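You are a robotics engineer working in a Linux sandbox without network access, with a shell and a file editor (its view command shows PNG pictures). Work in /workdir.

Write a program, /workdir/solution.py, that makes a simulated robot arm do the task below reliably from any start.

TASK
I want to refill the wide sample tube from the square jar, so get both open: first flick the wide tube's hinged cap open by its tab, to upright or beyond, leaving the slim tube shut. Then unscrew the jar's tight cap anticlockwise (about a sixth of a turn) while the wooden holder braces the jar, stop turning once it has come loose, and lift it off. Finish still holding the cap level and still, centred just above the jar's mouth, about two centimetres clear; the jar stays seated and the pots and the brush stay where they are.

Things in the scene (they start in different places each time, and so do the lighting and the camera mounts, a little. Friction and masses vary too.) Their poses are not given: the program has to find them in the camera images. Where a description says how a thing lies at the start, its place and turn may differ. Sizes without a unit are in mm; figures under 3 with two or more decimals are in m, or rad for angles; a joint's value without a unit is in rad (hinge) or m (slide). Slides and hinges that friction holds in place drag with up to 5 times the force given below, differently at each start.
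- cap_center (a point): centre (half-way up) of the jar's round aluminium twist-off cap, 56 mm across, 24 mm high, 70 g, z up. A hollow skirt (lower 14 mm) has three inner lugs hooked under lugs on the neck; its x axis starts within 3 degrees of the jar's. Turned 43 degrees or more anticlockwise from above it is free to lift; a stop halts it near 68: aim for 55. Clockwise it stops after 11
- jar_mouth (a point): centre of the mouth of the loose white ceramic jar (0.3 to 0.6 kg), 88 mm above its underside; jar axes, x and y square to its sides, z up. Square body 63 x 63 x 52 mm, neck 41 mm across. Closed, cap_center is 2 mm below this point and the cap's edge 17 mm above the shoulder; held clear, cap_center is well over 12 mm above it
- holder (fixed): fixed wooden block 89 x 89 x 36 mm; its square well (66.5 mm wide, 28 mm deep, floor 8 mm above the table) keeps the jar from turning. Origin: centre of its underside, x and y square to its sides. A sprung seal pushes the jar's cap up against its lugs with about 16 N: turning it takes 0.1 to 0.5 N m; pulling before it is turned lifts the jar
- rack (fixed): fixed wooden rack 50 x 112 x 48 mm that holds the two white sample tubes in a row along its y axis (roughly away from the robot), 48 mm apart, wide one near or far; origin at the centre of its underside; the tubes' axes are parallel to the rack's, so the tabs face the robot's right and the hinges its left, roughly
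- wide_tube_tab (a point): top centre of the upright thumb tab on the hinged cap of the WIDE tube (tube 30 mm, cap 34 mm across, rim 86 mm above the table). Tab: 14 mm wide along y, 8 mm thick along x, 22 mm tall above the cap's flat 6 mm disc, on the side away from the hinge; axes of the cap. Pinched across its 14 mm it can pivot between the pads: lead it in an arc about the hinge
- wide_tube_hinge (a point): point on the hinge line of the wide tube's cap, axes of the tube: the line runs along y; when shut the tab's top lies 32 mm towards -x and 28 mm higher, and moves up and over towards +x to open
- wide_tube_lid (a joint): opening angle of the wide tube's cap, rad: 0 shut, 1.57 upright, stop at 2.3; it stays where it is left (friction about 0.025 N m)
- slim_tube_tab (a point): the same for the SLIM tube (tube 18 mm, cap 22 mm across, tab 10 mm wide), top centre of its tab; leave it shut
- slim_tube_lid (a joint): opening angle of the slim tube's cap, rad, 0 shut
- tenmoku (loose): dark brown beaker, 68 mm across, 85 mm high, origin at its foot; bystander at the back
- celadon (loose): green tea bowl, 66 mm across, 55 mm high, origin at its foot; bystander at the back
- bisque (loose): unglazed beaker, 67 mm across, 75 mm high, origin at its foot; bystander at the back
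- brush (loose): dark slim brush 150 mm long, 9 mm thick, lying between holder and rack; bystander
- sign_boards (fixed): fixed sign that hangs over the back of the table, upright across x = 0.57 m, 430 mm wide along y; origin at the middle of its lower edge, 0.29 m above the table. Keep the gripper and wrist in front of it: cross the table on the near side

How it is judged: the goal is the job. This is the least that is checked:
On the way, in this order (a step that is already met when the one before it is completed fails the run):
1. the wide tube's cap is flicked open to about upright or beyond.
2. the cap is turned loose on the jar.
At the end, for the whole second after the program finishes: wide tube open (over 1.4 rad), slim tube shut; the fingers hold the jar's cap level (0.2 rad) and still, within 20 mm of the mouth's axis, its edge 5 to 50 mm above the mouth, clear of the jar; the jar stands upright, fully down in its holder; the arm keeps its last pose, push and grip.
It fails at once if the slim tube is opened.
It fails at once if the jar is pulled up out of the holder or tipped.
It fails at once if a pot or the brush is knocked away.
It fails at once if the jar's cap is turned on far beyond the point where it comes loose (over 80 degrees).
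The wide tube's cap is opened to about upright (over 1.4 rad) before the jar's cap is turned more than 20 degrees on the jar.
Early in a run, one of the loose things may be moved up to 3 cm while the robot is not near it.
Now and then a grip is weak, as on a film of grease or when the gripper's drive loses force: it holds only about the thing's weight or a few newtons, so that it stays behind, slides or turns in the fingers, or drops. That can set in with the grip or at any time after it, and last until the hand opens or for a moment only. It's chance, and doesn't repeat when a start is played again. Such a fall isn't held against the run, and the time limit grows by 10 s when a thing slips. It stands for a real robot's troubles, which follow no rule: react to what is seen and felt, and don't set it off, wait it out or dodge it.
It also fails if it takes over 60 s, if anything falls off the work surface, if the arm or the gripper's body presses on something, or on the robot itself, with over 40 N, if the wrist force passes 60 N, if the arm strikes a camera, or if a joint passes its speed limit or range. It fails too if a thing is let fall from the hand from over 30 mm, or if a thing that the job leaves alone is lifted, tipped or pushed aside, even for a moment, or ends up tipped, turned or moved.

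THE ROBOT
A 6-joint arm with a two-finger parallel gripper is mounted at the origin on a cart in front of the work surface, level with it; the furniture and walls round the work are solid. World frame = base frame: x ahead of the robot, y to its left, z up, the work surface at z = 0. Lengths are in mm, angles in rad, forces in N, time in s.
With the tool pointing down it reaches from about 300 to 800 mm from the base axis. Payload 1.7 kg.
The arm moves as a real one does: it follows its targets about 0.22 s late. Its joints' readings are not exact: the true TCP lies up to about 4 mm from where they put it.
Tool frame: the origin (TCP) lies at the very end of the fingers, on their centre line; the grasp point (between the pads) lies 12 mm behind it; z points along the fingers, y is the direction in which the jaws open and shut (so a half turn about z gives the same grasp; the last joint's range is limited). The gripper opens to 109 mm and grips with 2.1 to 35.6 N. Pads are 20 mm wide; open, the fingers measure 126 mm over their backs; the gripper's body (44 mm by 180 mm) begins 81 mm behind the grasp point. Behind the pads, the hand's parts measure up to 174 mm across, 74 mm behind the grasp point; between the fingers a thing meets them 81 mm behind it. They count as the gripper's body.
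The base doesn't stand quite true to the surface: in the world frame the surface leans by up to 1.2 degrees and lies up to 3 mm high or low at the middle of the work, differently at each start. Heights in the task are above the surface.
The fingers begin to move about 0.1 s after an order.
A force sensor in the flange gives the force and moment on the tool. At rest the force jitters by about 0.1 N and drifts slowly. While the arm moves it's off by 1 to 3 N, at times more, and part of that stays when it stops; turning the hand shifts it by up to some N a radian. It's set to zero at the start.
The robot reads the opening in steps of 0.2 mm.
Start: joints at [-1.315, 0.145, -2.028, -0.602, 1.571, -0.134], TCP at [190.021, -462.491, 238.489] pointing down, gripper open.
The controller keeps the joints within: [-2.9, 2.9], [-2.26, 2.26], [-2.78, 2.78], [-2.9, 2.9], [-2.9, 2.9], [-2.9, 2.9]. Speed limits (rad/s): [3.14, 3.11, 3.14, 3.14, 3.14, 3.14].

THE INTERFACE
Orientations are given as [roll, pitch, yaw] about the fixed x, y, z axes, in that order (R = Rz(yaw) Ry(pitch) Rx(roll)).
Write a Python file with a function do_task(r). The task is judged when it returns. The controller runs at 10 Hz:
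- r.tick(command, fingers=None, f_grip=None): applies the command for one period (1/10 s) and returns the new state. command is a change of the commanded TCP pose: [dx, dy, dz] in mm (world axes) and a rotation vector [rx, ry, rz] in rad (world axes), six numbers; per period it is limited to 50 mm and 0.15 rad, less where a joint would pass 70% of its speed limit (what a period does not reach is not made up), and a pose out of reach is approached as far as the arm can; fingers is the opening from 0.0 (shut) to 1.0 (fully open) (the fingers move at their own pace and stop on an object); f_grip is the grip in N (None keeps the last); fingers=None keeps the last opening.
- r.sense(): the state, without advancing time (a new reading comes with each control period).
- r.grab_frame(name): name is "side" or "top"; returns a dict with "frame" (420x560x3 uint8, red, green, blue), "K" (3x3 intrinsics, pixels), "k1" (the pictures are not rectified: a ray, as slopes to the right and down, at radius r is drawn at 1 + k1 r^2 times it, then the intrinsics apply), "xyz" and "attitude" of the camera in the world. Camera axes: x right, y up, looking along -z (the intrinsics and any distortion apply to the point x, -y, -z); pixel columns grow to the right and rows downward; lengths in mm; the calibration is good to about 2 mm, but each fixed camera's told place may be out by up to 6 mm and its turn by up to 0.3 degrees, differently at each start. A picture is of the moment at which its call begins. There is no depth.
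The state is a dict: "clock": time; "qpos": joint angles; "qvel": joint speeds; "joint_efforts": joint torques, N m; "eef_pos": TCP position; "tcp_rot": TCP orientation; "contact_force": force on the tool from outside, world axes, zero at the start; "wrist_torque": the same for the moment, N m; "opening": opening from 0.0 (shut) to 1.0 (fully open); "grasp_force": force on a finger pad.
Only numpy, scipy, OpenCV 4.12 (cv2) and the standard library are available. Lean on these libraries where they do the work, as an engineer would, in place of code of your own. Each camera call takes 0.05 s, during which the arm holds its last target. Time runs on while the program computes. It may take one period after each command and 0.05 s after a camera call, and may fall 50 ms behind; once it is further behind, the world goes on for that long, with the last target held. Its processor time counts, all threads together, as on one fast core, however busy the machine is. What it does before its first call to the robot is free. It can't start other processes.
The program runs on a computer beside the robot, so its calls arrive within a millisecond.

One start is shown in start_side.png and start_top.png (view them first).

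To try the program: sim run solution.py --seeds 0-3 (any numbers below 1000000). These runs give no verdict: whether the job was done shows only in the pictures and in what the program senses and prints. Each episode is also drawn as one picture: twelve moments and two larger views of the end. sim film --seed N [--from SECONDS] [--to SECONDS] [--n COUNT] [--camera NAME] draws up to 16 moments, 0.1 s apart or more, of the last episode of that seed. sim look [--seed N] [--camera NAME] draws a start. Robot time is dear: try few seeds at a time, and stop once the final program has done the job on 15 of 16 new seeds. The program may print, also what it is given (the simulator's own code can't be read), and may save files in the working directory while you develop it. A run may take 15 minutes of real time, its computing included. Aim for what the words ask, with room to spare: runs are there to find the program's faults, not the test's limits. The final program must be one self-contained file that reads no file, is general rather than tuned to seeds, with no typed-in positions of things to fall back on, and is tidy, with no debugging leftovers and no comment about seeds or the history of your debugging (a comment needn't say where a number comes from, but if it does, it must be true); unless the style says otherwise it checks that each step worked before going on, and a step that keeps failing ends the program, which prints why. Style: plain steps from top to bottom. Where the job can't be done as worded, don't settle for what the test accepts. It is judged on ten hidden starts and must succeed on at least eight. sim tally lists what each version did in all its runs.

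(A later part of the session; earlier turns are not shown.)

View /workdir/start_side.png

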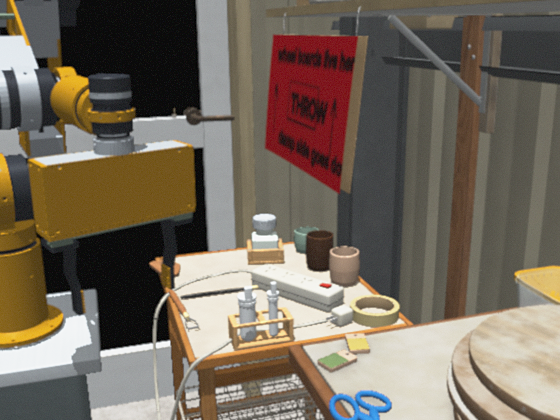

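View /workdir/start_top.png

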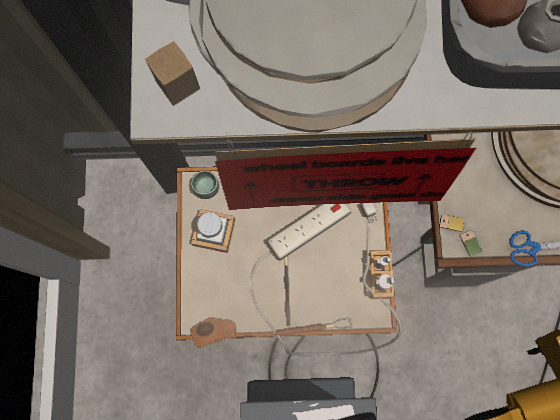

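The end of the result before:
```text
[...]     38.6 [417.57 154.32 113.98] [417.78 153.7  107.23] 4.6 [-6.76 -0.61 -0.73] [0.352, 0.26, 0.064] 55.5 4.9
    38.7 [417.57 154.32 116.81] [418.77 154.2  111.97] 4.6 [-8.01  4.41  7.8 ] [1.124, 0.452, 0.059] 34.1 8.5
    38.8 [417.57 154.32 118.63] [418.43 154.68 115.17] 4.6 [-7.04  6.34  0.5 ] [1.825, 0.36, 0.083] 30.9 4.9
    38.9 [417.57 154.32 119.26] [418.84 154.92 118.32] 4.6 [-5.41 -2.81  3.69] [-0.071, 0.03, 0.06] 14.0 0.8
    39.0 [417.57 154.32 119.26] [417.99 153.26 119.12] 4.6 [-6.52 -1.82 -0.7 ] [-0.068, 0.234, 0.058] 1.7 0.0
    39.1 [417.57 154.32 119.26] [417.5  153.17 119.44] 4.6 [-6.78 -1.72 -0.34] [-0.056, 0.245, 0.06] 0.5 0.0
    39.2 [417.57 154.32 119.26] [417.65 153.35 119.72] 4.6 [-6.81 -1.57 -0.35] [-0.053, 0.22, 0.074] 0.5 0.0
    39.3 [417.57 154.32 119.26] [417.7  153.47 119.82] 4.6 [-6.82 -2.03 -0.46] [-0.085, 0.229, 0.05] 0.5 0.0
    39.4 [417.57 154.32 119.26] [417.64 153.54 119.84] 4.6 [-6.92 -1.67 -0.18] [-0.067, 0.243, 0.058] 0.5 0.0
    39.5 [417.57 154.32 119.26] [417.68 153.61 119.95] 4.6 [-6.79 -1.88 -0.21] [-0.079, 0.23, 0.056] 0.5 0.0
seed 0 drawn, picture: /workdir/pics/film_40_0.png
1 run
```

View /workdir/pics/film_40_0.png

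```bash
cd /workdir; sim film --seed 0 --from 15.5 --to 21 --n 12 --camera side
```

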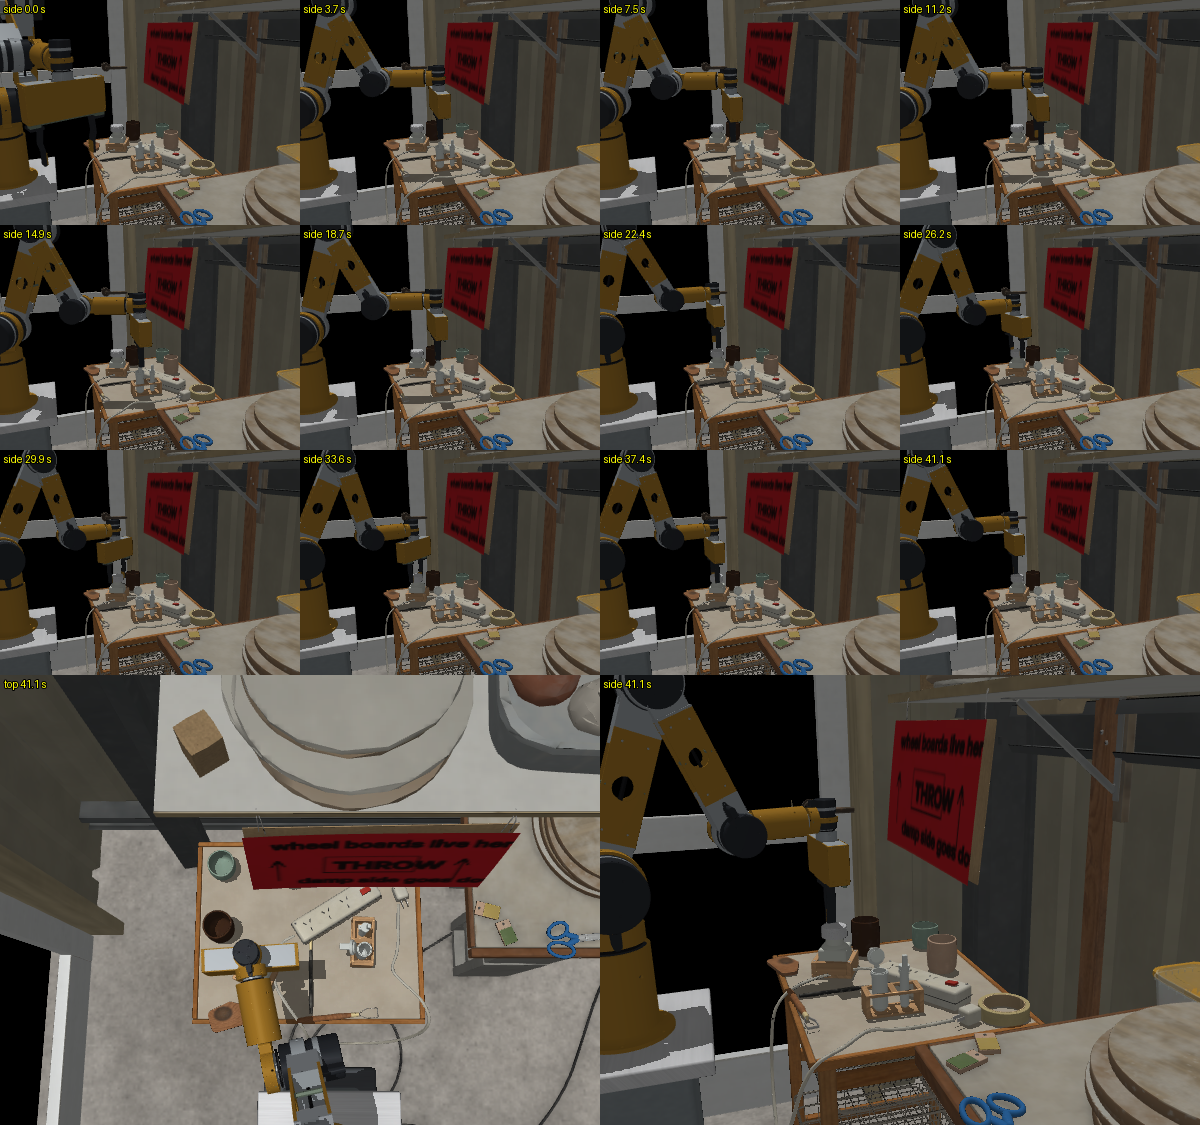

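```text
picture: /workdir/pics/part_0_0.png
```

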